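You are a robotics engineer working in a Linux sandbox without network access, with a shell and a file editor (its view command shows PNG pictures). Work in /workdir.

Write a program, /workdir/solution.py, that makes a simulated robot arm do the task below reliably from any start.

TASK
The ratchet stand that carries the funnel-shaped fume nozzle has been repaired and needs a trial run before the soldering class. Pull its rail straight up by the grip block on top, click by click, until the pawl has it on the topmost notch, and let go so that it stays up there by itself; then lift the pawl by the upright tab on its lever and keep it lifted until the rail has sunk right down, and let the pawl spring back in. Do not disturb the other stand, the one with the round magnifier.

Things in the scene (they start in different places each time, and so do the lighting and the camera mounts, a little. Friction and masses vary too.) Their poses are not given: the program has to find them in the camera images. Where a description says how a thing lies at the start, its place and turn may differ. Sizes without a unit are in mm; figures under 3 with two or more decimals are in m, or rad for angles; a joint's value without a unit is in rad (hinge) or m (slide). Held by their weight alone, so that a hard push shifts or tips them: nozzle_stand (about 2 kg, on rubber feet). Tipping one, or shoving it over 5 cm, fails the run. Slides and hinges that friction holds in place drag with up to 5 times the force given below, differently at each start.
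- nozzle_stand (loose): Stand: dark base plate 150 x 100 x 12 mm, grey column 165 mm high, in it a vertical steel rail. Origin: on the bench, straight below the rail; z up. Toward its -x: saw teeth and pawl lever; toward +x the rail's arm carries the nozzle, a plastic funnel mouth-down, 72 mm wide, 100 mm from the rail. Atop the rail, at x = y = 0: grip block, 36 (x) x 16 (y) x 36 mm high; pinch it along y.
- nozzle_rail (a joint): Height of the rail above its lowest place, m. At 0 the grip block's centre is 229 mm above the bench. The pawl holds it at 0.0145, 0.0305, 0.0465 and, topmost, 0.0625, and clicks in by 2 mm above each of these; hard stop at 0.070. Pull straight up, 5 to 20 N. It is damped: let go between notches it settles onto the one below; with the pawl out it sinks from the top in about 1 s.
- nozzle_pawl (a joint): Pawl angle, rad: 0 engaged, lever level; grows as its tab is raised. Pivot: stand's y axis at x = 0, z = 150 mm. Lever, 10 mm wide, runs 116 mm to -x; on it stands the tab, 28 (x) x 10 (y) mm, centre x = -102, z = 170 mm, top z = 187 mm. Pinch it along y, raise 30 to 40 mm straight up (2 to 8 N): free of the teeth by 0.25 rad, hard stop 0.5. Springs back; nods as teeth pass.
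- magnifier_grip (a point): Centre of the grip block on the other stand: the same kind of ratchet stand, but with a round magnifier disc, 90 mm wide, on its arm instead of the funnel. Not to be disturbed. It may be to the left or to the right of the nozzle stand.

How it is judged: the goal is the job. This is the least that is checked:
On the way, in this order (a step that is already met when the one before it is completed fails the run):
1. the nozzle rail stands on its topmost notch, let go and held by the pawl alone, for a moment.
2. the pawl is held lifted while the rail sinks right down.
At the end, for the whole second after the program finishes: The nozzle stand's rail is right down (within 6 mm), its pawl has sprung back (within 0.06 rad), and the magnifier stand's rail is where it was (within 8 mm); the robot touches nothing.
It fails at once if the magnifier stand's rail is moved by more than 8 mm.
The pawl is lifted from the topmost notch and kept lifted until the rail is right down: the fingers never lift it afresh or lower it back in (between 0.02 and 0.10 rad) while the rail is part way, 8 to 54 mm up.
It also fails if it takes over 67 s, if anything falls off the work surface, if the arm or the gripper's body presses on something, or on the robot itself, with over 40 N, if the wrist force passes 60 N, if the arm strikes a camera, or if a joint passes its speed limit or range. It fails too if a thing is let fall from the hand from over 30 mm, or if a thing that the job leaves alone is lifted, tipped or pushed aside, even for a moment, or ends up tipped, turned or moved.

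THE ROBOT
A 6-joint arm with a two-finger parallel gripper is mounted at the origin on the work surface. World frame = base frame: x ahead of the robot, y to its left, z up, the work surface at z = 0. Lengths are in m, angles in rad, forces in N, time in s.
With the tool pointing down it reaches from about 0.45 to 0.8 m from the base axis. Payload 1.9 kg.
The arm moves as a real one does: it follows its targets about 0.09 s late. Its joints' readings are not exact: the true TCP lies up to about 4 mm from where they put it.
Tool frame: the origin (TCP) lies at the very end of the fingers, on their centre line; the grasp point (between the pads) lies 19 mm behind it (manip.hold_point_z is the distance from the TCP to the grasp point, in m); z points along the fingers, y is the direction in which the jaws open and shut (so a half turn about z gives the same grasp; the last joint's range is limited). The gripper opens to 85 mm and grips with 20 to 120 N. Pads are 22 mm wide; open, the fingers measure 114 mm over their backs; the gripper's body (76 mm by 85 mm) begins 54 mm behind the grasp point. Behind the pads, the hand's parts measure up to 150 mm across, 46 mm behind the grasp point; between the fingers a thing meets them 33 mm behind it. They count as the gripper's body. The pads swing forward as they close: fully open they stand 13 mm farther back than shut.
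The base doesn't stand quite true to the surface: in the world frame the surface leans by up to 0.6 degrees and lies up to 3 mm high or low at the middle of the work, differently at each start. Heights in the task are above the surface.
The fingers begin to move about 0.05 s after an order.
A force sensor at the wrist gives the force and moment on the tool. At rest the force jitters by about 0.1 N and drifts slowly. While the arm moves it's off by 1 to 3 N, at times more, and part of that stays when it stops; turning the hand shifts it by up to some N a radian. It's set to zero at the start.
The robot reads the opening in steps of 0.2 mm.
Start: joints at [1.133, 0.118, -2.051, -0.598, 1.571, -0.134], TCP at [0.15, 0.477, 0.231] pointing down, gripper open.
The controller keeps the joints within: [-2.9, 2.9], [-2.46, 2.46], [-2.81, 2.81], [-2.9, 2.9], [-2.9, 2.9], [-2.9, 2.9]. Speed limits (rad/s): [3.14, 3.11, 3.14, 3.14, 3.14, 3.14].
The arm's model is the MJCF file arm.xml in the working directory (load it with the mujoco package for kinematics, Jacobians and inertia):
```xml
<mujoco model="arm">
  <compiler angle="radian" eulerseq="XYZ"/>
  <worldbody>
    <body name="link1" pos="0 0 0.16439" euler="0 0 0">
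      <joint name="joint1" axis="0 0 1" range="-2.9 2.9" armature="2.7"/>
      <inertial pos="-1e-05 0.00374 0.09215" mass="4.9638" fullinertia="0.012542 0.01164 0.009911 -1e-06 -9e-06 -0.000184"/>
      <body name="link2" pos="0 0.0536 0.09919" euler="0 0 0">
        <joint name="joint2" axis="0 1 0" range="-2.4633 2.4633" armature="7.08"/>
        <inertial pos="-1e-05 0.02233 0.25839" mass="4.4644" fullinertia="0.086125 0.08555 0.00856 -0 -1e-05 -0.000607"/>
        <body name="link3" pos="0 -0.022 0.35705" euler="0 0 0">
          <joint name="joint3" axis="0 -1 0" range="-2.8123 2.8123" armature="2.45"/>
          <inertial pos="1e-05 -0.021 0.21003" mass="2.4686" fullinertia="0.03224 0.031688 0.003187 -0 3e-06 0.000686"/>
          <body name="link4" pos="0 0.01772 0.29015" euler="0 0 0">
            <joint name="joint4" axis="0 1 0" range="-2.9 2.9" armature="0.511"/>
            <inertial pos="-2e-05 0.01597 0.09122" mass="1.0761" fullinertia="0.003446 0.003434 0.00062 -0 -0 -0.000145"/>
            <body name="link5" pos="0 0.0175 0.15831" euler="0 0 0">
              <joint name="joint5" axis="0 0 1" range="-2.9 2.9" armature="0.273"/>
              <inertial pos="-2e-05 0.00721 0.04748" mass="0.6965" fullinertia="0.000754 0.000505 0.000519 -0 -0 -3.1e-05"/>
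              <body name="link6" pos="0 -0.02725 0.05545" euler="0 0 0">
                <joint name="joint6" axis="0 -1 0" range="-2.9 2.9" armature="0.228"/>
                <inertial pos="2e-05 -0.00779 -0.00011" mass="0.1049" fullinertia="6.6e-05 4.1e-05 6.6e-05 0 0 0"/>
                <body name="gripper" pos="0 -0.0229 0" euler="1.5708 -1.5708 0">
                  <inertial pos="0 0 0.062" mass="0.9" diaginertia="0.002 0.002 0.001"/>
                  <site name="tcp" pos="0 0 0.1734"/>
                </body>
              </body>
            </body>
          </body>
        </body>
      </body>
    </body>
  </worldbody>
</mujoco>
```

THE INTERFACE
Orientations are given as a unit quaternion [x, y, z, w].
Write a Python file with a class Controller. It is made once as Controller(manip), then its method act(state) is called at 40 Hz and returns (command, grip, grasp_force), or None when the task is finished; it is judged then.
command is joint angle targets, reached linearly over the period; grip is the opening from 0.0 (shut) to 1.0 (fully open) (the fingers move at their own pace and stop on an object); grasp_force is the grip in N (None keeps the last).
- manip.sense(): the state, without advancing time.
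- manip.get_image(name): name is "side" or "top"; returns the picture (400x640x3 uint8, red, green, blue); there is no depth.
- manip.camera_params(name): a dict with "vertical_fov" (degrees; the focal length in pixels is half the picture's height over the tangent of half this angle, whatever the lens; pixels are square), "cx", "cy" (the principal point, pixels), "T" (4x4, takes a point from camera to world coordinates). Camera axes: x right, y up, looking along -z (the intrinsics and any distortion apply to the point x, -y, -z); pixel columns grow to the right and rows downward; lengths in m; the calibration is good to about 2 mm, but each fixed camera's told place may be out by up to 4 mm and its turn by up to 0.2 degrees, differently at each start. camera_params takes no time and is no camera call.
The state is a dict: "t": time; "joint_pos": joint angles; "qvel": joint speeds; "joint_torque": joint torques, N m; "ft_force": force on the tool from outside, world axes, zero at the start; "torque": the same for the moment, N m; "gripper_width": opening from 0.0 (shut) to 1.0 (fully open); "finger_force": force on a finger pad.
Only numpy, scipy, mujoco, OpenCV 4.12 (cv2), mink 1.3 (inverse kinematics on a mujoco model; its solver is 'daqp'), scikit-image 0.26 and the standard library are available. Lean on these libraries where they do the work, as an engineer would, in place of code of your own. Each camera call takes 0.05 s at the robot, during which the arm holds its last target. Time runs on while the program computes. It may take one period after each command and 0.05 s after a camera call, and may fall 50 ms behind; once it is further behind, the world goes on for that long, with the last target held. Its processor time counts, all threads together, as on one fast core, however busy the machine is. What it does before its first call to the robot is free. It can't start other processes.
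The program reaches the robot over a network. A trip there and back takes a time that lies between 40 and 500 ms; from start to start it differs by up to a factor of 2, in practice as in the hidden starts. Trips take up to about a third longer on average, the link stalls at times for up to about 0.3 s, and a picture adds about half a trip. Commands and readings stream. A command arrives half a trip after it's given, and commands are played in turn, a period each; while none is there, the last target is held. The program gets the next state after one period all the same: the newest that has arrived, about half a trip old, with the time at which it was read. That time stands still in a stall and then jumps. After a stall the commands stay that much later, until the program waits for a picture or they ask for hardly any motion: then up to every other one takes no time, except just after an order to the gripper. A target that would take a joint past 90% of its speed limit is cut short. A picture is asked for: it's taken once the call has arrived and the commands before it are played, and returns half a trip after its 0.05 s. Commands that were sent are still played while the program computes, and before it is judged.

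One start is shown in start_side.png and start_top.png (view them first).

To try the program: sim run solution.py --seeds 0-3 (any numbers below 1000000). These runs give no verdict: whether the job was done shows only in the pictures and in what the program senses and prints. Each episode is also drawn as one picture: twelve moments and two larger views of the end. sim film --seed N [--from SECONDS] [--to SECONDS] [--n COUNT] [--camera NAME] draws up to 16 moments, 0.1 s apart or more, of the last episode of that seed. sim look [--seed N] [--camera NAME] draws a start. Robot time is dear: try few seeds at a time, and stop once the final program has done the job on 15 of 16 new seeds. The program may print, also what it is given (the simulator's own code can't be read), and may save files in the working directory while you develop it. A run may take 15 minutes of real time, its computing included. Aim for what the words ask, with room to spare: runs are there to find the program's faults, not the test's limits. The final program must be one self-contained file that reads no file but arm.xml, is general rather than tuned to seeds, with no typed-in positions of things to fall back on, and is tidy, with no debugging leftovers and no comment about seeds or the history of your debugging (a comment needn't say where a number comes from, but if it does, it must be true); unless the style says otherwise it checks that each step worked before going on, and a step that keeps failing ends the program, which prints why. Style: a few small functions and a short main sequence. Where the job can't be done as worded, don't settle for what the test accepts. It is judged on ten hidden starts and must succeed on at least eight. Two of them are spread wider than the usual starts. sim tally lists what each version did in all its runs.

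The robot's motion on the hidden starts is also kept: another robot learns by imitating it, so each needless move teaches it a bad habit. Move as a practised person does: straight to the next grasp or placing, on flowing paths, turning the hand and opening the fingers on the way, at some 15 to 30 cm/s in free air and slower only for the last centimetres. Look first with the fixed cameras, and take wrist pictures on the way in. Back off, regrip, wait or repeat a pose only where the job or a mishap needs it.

View /workdir/start_side.png

View /workdir/start_top.png

```bash
cd /workdir; ls -la; sim --help; sim run --help; sim look --help; sim film --help; nproc
```

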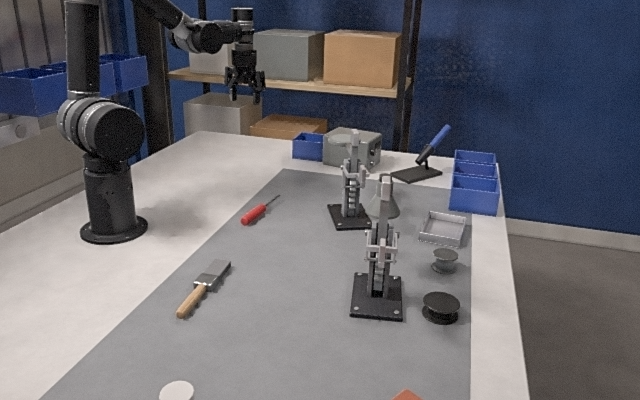

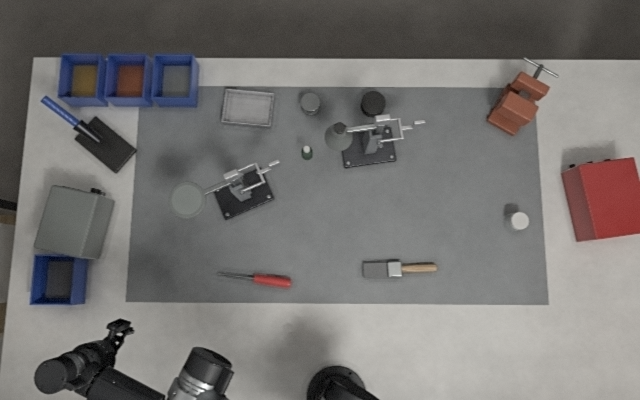

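```text
total 696
drwxr-xr-x  3 agent agent   4096 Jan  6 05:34 .
drwxr-xr-x 23 root  root    4096 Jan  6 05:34 ..
-rw-r--r--  1 agent agent   2075 Jan  1  1970 arm.xml
drwxr-xr-x  2 agent agent   4096 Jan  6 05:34 pics
-rw-r--r--  1 agent agent 382098 Jan  1  1970 start_side.png
-rw-r--r--  1 agent agent 308313 Jan  1  1970 start_top.png
usage: sim [-h] {run,look,film,tally} ...

positional arguments:
  {run,look,film,tally}

options:
  -h, --help            show this help message and exit
usage: sim run [-h] [--seeds SEEDS] [--film] program

positional arguments:
  program

options:
  -h, --help     show this help message and exit
  --seeds SEEDS
  --film
usage: sim look [-h] [--seed SEED] [--camera CAMERA]

options:
  -h, --help       show this help message and exit
  --seed SEED
  --camera CAMERA
usage: sim film [-h] [--seed SEED] [--from START] [--to STOP] [--n N]
                [--camera CAMERA]

options:
  -h, --help       show this help message and exit
  --seed SEED
  --from START
  --to STOP
  --n N
  --camera CAMERA
4
```

```bash
cd /workdir; for s in 0 1 2; do sim look --seed $s; done; ls -la pics; sim tally; python -c "import matplotlib" ; python -V; pip list 2>/dev/null
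```

```text
picture: /workdir/pics/look_1.png
picture: /workdir/pics/look_2.png
picture: /workdir/pics/look_3.png
total 1128
drwxr-xr-x 2 agent agent   4096 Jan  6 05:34 .
drwxr-xr-x 3 agent agent   4096 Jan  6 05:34 ..
-rw-r--r-- 1 agent agent 385738 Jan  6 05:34 look_1.png
-rw-r--r-- 1 agent agent 372554 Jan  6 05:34 look_2.png
-rw-r--r-- 1 agent agent 382466 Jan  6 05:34 look_3.png
no runs yet
Python 3.13.15
Traceback (most recent call last):
  File "<string>", line 1, in <module>
    import matplotlib
ModuleNotFoundError: No module named 'matplotlib'
```

```bash
cd /workdir; mkdir -p data; cat > capture.py <<'E'
import numpy as np, pickle, time, os
class Controller:
    def __init__(s, m):
        s.m=m
    def act(s, st):
        m=s.m
        d={'state':st}
        for c in ('top','side'):
            d[c]=m.get_image(c); d[c+'_p']=m.camera_params(c)
            print(c, m.sense()['t'])
        n=len(os.listdir('data'))
        pickle.dump(d,open(f'data/cap{n:03d}.pkl','wb'))
        if n==0: print(st,d['top_p'],d['side_p'],m.hold_point_z,[a for a in dir(m) if a[0]!='_'])
        return None
E
time sim run capture.py --seeds 0-7; ls data pics
```

```text
seed 0: ran (1.78 s)
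  peaks (forces smoothed over 0.04 s; joint_speed as a share of its limit): {'wrist_N': 0.02, 'joint_speed': 0.0}
  printed:
    top 0.175
    side 0.425
seed 1: ran (1.75 s)
  peaks (forces smoothed over 0.04 s; joint_speed as a share of its limit): {'wrist_N': 0.02, 'joint_speed': 0.0}
  printed:
    top 0.1583
    side 0.4
seed 2: ran (1.65 s)
  peaks (forces smoothed over 0.04 s; joint_speed as a share of its limit): {'wrist_N': 0.02, 'joint_speed': 0.0}
  printed:
    top 0.1333
    side 0.3083
    {'t': 0.0, 'joint_pos': array([ 1.13302096,  0.11821504, -2.05137566, -0.5975581 ,  1.57078833,
           -0.13398159]), 'qvel': array([-1.21249642e-04, -3.08391891e-04,  2.66700125e-04, -9.14608709e-05,
            2.79841794e-04, -4.59680545e-04]), 'joint_torque': array([ 2.53135853e-02, -2.54400007e+01,  1.50426704e+01, -4.39750557e+00,
           -1.28950267e-03, -1.29552269e-02]), 'ft_force': array([0., 0., 0.]), 'torque': array([-0.00013459,  0.00127368,  0.00096048]), 'finger_force': 0.0, 'gripper_width': 1.0006908665105385} {'vertical_fov': 46.202305113785044, 'cx': 316.9977829821644, 'cy': 200.47671961180203, 'T': array([[ 0.01474696,  0.9879724 , -0.15392549,  0.32200498],
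           [-0.99967602,  0.01776205,  0.01823112,  0.07651867],
           [ 0.02074588,  0.15360677,  0.98791425,  1.30349815],
           [ 0.        ,  0.        ,  0.        ,  1.        ]])} {'vertical_fov': 43.09362345102349, 'cx': 318.60715190286874, 'cy': 189.47105168007113, 'T': array([[ 0.9674555 , -0.11023845,  0.227766  ,  0.76643515],
           [ 0.25255421,  0.36484582, -0.89616064, -0.96383075],
           [ 0.01569189,  0.9245188 ,  0.38081328,  0.57711352],
           [ 0.        ,  0.        ,  0.        ,  1.        ]])} 0.0187 ['IKError', 'camera_params', 'get_image', 'hold_point_z', 'sense']
seed 3: ran (1.78 s)
  peaks (forces smoothed over 0.04 s; joint_speed as a share of its limit): {'wrist_N': 0.01, 'joint_speed': 0.0}
  printed:
    top 0.1833
    side 0.425
seed 4: ran (1.75 s)
  peaks (forces smoothed over 0.04 s; joint_speed as a share of its limit): {'wrist_N': 0.02, 'joint_speed': 0.0}
  printed:
    top 0.1667
    side 0.3917
seed 5: ran (1.87 s)
  peaks (forces smoothed over 0.04 s; joint_speed as a share of its limit): {'wrist_N': 0.01, 'joint_speed': 0.0}
  printed:
    top 0.1167
    side 0.5167
seed 6: ran (1.75 s)
  peaks (forces smoothed over 0.04 s; joint_speed as a share of its limit): {'wrist_N': 0.02, 'joint_speed': 0.0}
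  printed:
    top 0.1667
    side 0.3917
seed 7: ran (1.68 s)
  peaks (forces smoothed over 0.04 s; joint_speed as a share of its limit): {'wrist_N': 0.02, 'joint_speed': 0.0}
  printed:
    top 0.15
    side 0.3333
8 run
data:
cap000.pkl
cap001.pkl
cap002.pkl
cap003.pkl
cap004.pkl
cap005.pkl
cap006.pkl
cap007.pkl

pics:
look_1.png
look_2.png
look_3.png

real	0m6.706s
user	0m0.024s
sys	0m0.004s
```

```bash
cd /workdir; cat > v.py <<'E'
import pickle,glob,cv2,numpy as np
D=[pickle.load(open(f,'rb')) for f in sorted(glob.glob('data/*.pkl'))]
for c in('top','side'):
    im=np.vstack([np.hstack([D[2*i+j][c] for j in range(2)]) for i in range(4)])
    cv2.imwrite(f'pics/all_{c}.png',im[...,::-1])
for d in D: print(d['top_p']['T'][:3,3],d['top_p']['vertical_fov'],d['side_p']['T'][:3,3],d['side_p']['vertical_fov'], d['top_p'].keys())
E
python v.py
```

View /workdir/pics/all_top.png

View /workdir/pics/all_side.png

```text
[0.32200498 0.07651867 1.30349815] 46.202305113785044 [ 0.76643515 -0.96383075  0.57711352] 43.09362345102349 dict_keys(['vertical_fov', 'cx', 'cy', 'T'])
[0.32540752 0.06836717 1.30251965] 46.202305113785044 [ 0.7763884  -0.96219414  0.56106323] 43.09362345102349 dict_keys(['vertical_fov', 'cx', 'cy', 'T'])
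[0.32987675 0.05070453 1.28120683] 46.202305113785044 [ 0.77231581 -0.9800924   0.54559326] 43.09362345102349 dict_keys(['vertical_fov', 'cx', 'cy', 'T'])
[0.32462216 0.06488966 1.30165922] 46.202305113785044 [ 0.74638554 -0.95667563  0.54578112] 43.09362345102349 dict_keys(['vertical_fov', 'cx', 'cy', 'T'])
[0.32377705 0.06904582 1.29179779] 46.202305113785044 [ 0.75596333 -0.97044762  0.5574878 ] 43.09362345102349 dict_keys(['vertical_fov', 'cx', 'cy', 'T'])
[0.32295438 0.0571482  1.30950772] 46.202305113785044 [ 0.79087002 -0.98793306  0.58055072] 43.09362345102349 dict_keys(['vertical_fov', 'cx', 'cy', 'T'])
[0.3608207  0.05139903 1.29689676] 46.202305113785044 [ 0.77718978 -0.97932883  0.55904961] 43.09362345102349 dict_keys(['vertical_fov', 'cx', 'cy', 'T'])
[0.30590258 0.0488487  1.2851623 ] 46.202305113785044 [ 0.75162396 -0.98700412  0.56209201] 43.09362345102349 dict_keys(['vertical_fov', 'cx', 'cy', 'T'])
```

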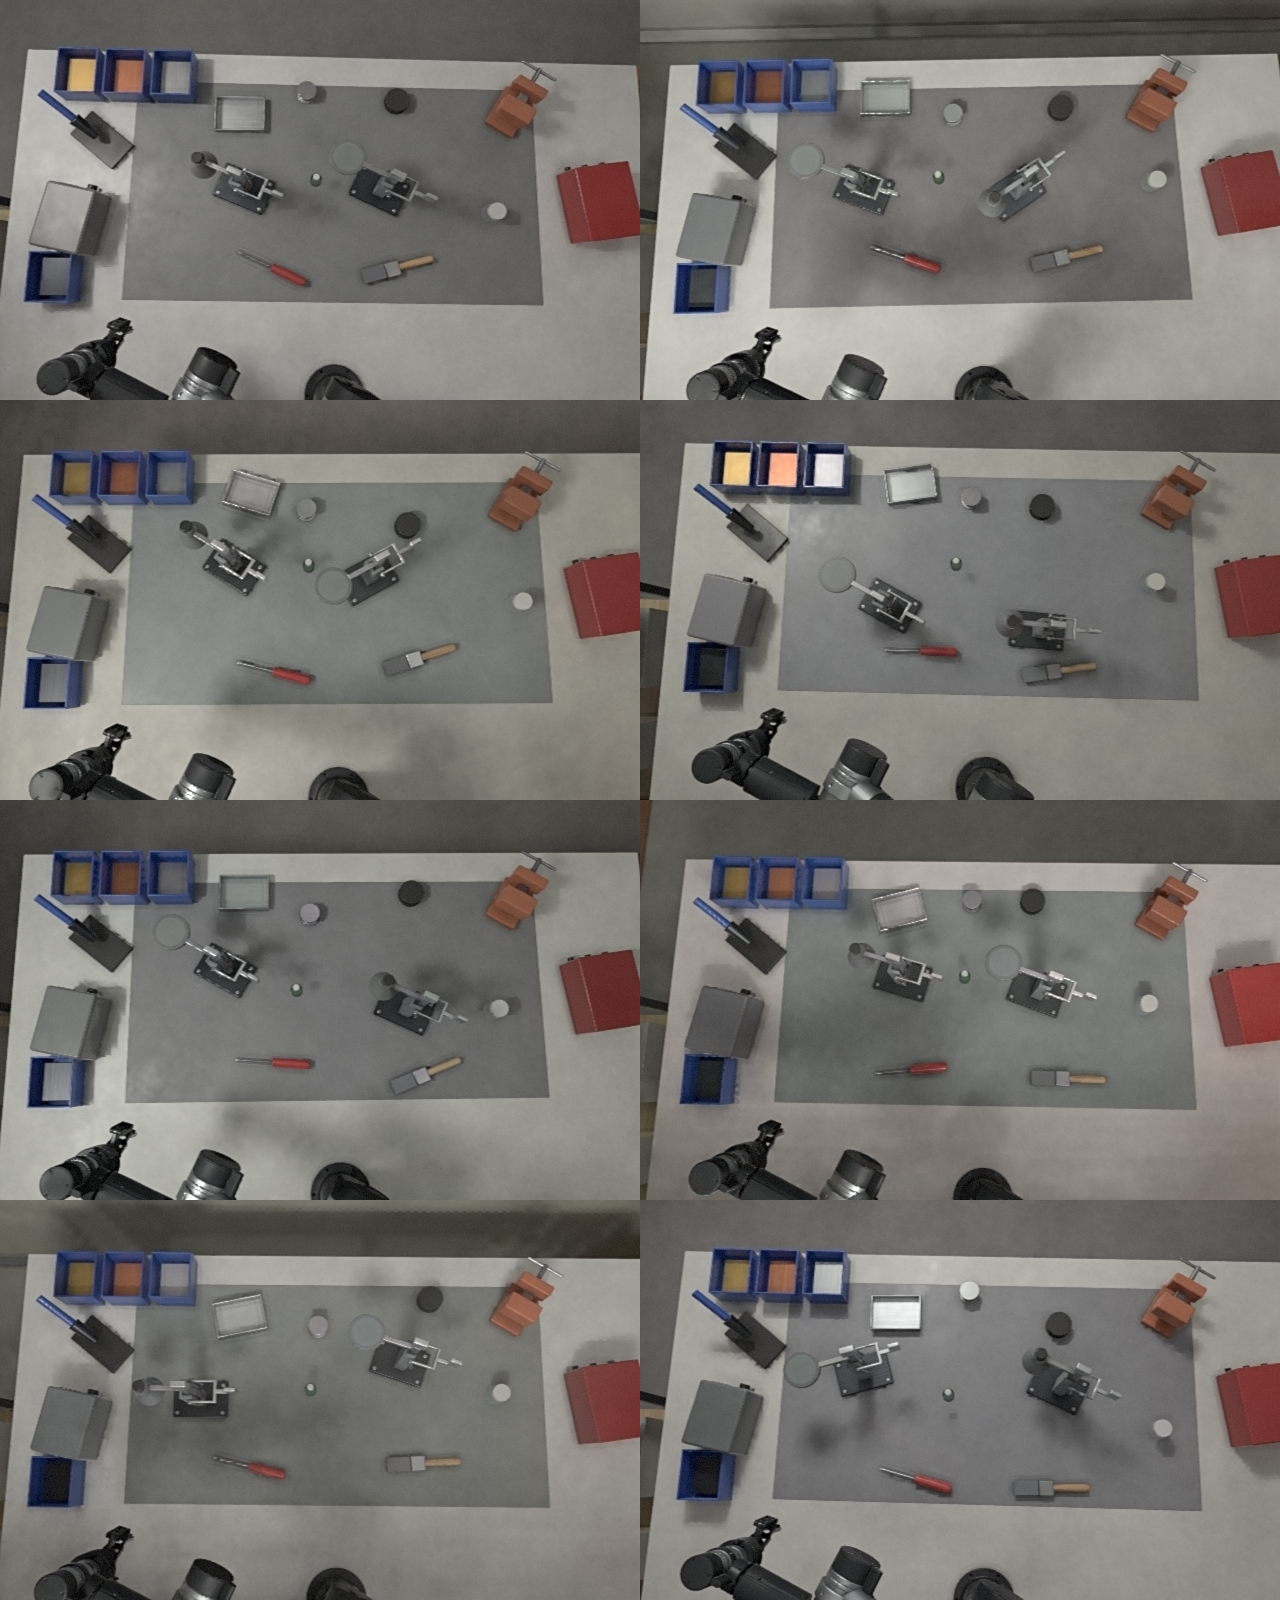

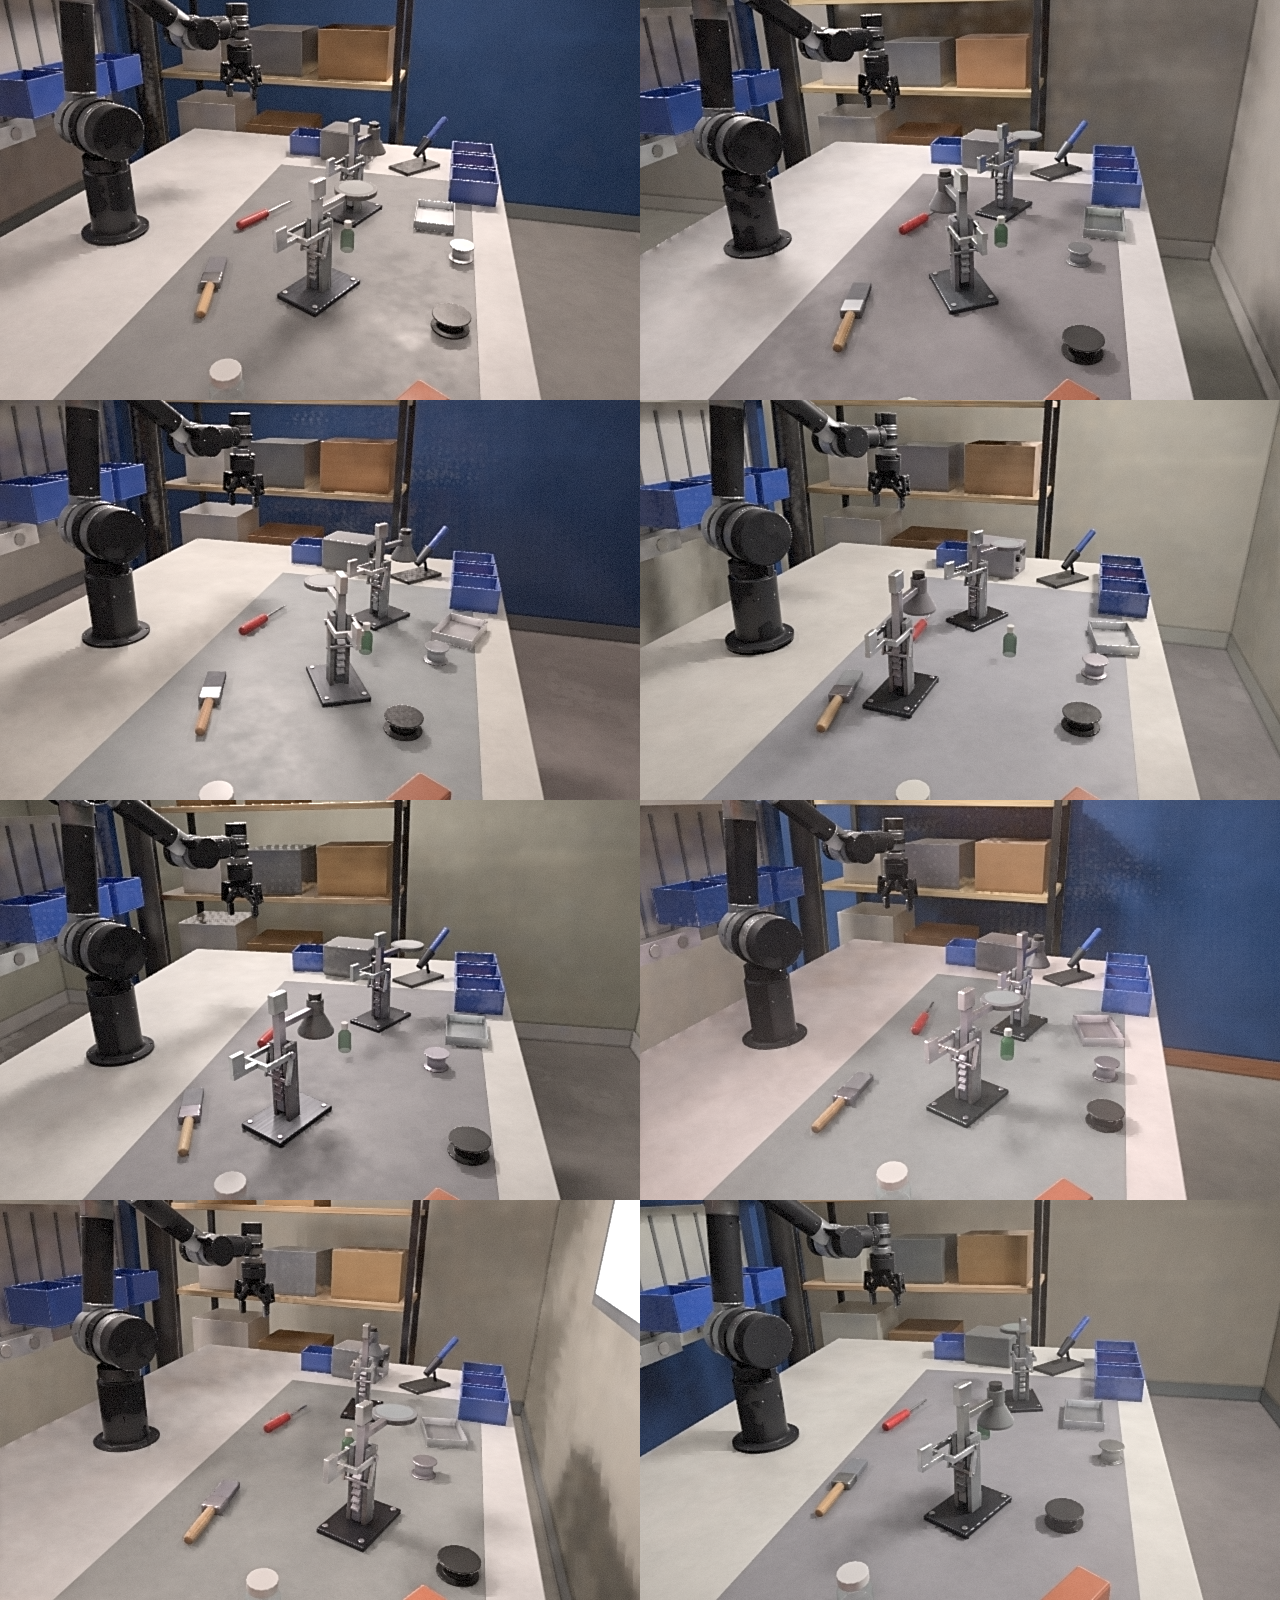

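```bash
cd /workdir; cat > v2.py <<'E'
import pickle,glob,cv2,numpy as np
D=[pickle.load(open(f,'rb')) for f in sorted(glob.glob('data/*.pkl'))]
def crop(i,c,x,y,w,h,k): return cv2.resize(D[i][c][y:y+h,x:x+w],None,fx=k,fy=k,interpolation=cv2.INTER_CUBIC)
im=np.hstack([crop(4,'side',220,175,130,180,5),crop(7,'side',265,165,130,180,5),crop(0,'side',260,150,130,180,5)])
cv2.imwrite('pics/z1.png',im[...,::-1])
im=np.vstack([np.hstack([crop(3,'top',345,185,130,90,7),crop(3,'top',170,150,130,90,7)]),np.hstack([crop(6,'top',125,150,130,90,7),crop(5,'top',335,135,130,90,7)])])
cv2.imwrite('pics/z2.png',im[...,::-1])
E
python v2.py
```

View /workdir/pics/z1.png

View /workdir/pics/z2.png

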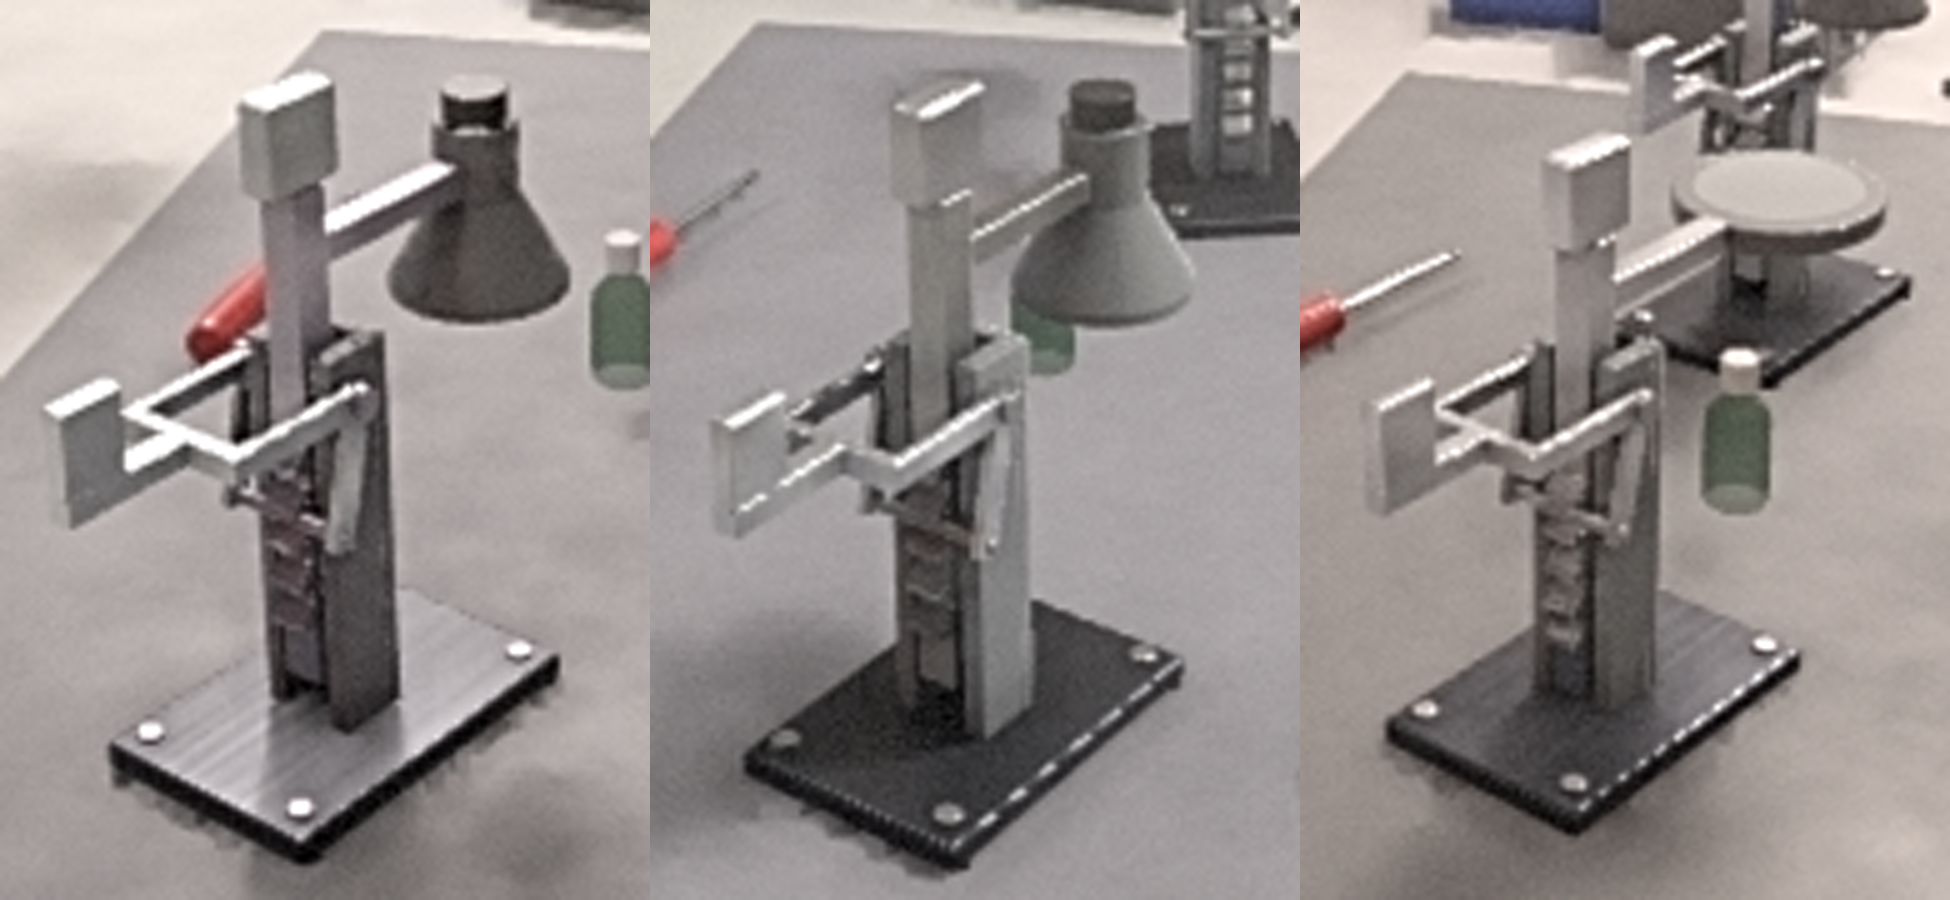

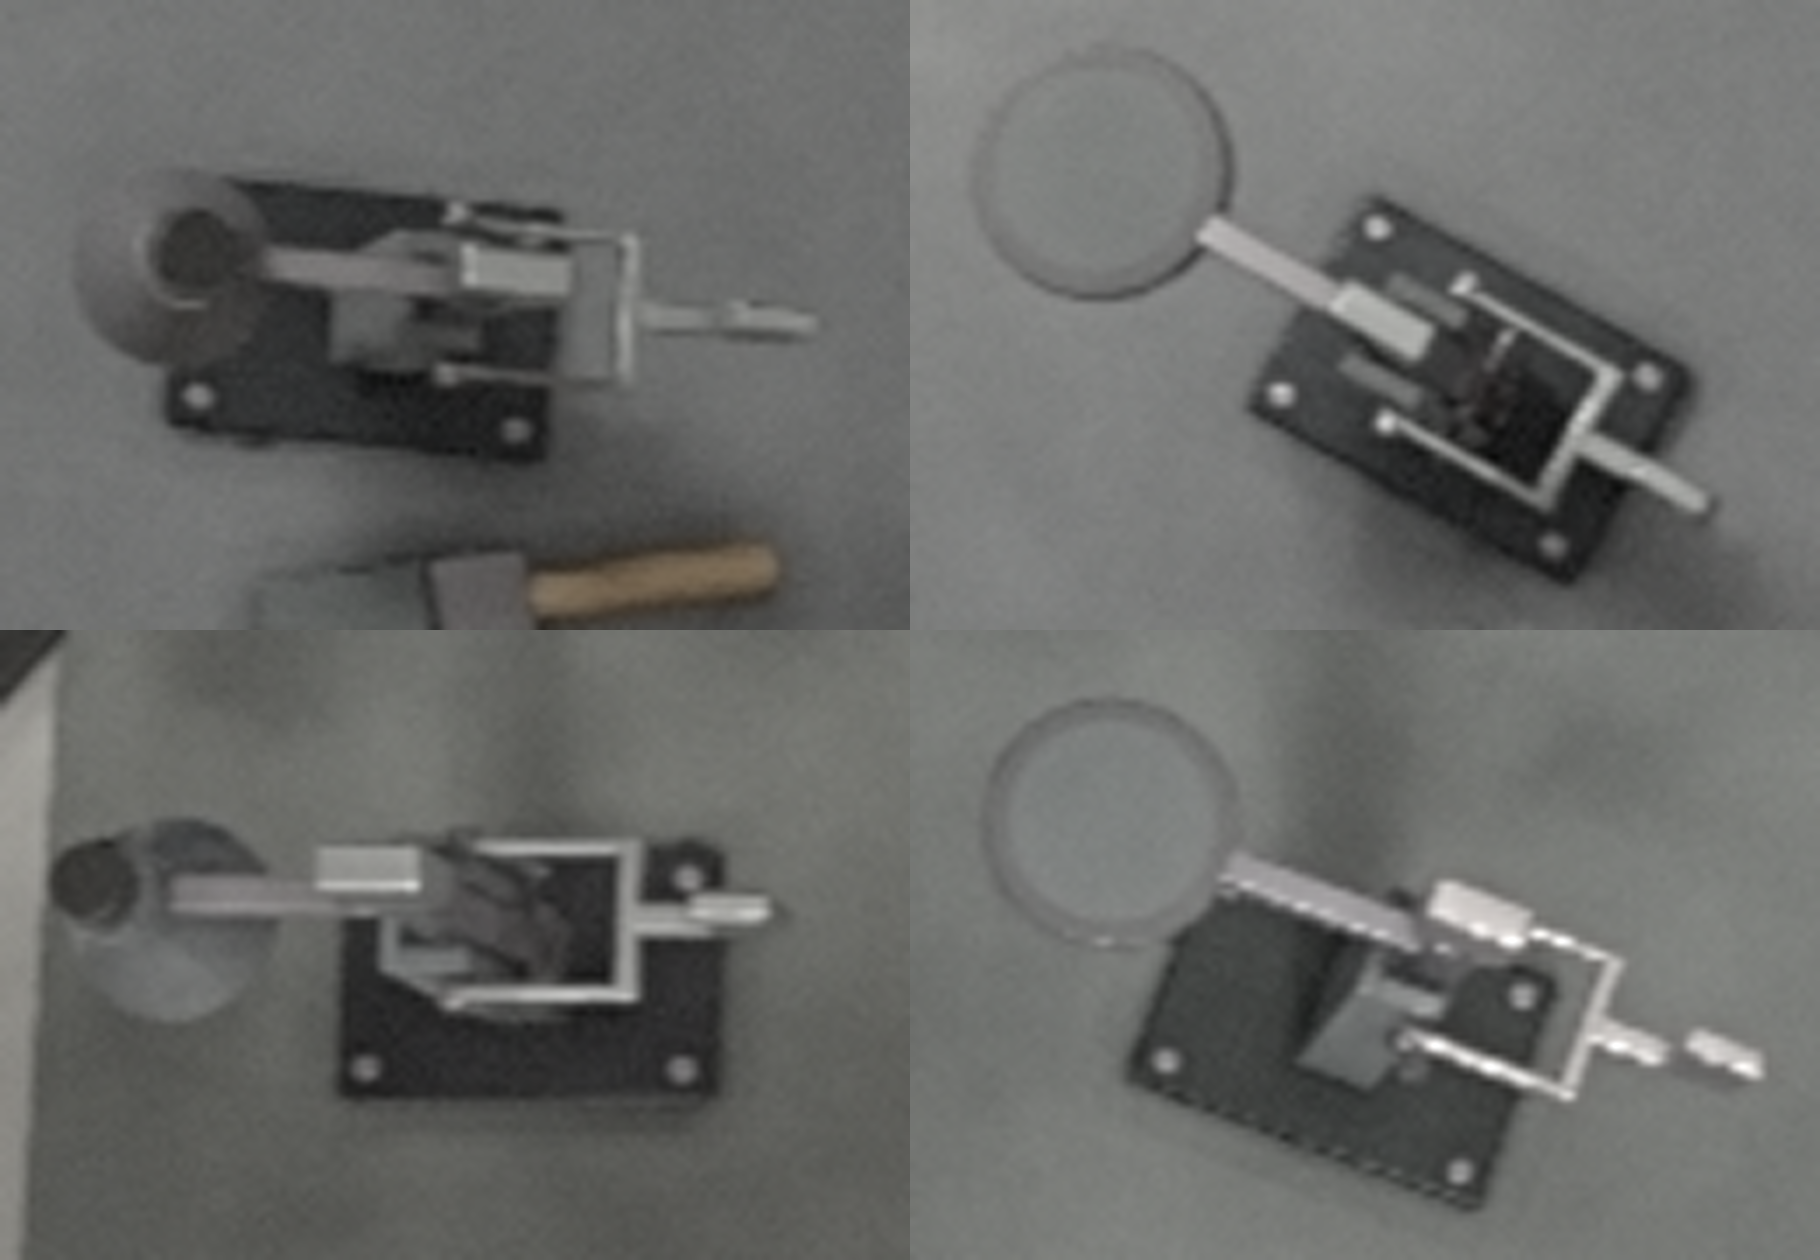

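```bash
cd /workdir; cat > geo.py <<'E'
import pickle,glob,cv2,numpy as np
from scipy.optimize import least_squares
D=[pickle.load(open(f,'rb')) for f in sorted(glob.glob('data/*.pkl'))]
def proj(p,P):
    T=p['T'];c=(P-T[:3,3])@T[:3,:3];f=200/np.tan(np.radians(p['vertical_fov'])/2)
    return np.stack([p['cx']+f*c[...,0]/-c[...,2],p['cy']-f*c[...,1]/-c[...,2]],-1)
def W(q,P):
    c,s=np.cos(q[2]),np.sin(q[2]);return np.asarray(P)/1000@np.array([[c,s,0],[-s,c,0],[0,0,1]])+[q[0],q[1],0]
def un(u,o,k): return (np.array(u)+.5)/k-.5+o
if __name__=='__main__':
  # seed 3 top, magnifier
  p=D[3]['top_p'];o=(170,150);k=7
  def back(p,u,z):
    T=p['T'];f=200/np.tan(np.radians(p['vertical_fov'])/2);r=T[:3,:3]@[(u[0]-p['cx'])/f,-(u[1]-p['cy'])/f,-1];return T[:3,3]+r*(z/1000-T[2,3])/r[2]
  b=lambda u,z:back(p,un((u[0]-910,u[1]),o,k),z)
  org=(b((1465,285),150)+b((1386,423),150))/2; ex=org-b((1700,500),150+37*0);ex=b((1378,227),14)-b((1647,376),14);ex[2]=0;ex/=np.linalg.norm(ex);ey=np.array([-ex[1],ex[0],0])
  for n,u,z in [('piv',(1465,285),150),('scr',(1378,227),14),('scr',(1281,394),14),('scr',(1647,376),14),('scr',(1552,543),14),('c',(1372,192),12),('c',(1247,405),12),('c',(1570,587),12),('yoke',(1622,372),155),('yoke',(1548,510),155),('yokein',(1598,380),155),('tabend',(1708,503),187),('blk',(1382,322),247),('blk',(1382,322),280),('disc',(1103,174),200),('cheek',(1395,280),165),('cheek',(1462,320),165),('cheek',(1345,362),165)]:
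    d=b(u,z)-org;print(n,z,np.round([d@ex*1e3,d@ey*1e3],1))
  p=D[4]['side_p'];o=(220,175);k=5
  pts=[((45,408),(-116,5,187)),((60,418),(-116,-5,187)),((118,388),(-88,-5,187)),((110,743),(-75,50,12)),((302,838),(-75,-50,12)),((560,655),(75,-50,12)),((268,110),(-18,-8,247)),((333,82),(18,-8,247)),((240,98),(-18,8,247))]
  def res(q):
    P=np.array([b for a,b in pts],float);P[3:6,0]+=q[3];P[6:,2]+=q[4];P[3:6,2]+=q[5]
    return (proj(p,W(q,P))-[un(a,o,k) for a,b in pts]).ravel()
  r=least_squares(res,[.55,-.2,1.2,0,0,0],x_scale=[1,1,10,1e3,1e3,1e3]);q=r.x;print(q,r.fun.round(1))
  for n,u,y in [('funtop',(476,87),0),('neck top',(476,125),0),('neckR',(519,125),0),('capR',(508,90),0),('cone top',(477,185),0),('mouth',(479,280),0),('armtop',(330,215),0),('armend',(445,165),0),('armbot',(330,255),-6),('railL',(262,300),8),('coltop',(385,333),-22),('coltop',(328,368),-22),('colbot',(398,697),-22),('colbot',(345,730),-22),('piv',(360,400),-32),('yoke',(237,462),-30),('yokeb',(237,482),-30),('tabbot',(70,527),-5),('pawl',(340,545),-30),('platebot',(302,862),-50)]:
    r=least_squares(lambda v:proj(p,W(q,[v[0],y,v[1]]))-un(u,o,k),[0,100]);print(n,y,r.x.round(1))
E
python geo.py
```

```text
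piv 150 [  0.2 -28.1]
scr 14 [ 71.5 -39.7]
scr 14 [71.3 36.8]
scr 14 [-52.1 -39.7]
scr 14 [-52.3  35.9]
c 12 [ 81.3 -50.9]
c 12 [81.4 47.2]
c 12 [-66.8  47.5]
yoke 155 [-65.  -27.8]
yoke 155 [-66.6  27.1]
yokein 155 [-59.  -21.3]
tabend 187 [-118.2   -1.1]
blk 247 [-3.1  1.3]
blk 280 [-10.7   2.6]
disc 200 [117.3   1.7]
cheek 165 [ 19.4 -16.9]
cheek 165 [ -8.4 -16. ]
cheek 165 [20.1 16.7]
[ 0.48455661 -0.2032418   1.14860509 12.23713801 13.93084208  1.91710838] [-1.3  0.1  0.1 -0.2  1.3 -0.8 -1.3 -0.1  0.6  1.2  1.1 -1.1 -0.1  0.
  1.2 -0.5 -1.5  0.5]
funtop 0 [102.5 231.1]
neck top 0 [102. 216.]
neckR 0 [128.2 207.8]
capR 0 [121.8 224. ]
cone top 0 [101.6 191.7]
mouth 0 [101.3 152.3]
armtop 0 [ 18.9 208.1]
armend 0 [ 83.1 206. ]
armbot -6 [ 11.5 196.9]
railL 8 [ -9.5 183.7]
coltop -22 [ 20.8 167.5]
coltop -22 [ -9.6 166. ]
colbot -22 [19.9 17.5]
colbot -22 [-9.9 19.4]
piv -32 [ -4.9 154.7]
yoke -30 [-64.1 156.1]
yokeb -30 [-64.7 148.9]
tabbot -5 [-116.   147.5]
pawl -30 [-16.4 102.3]
platebot -50 [-64.8   7.7]
```

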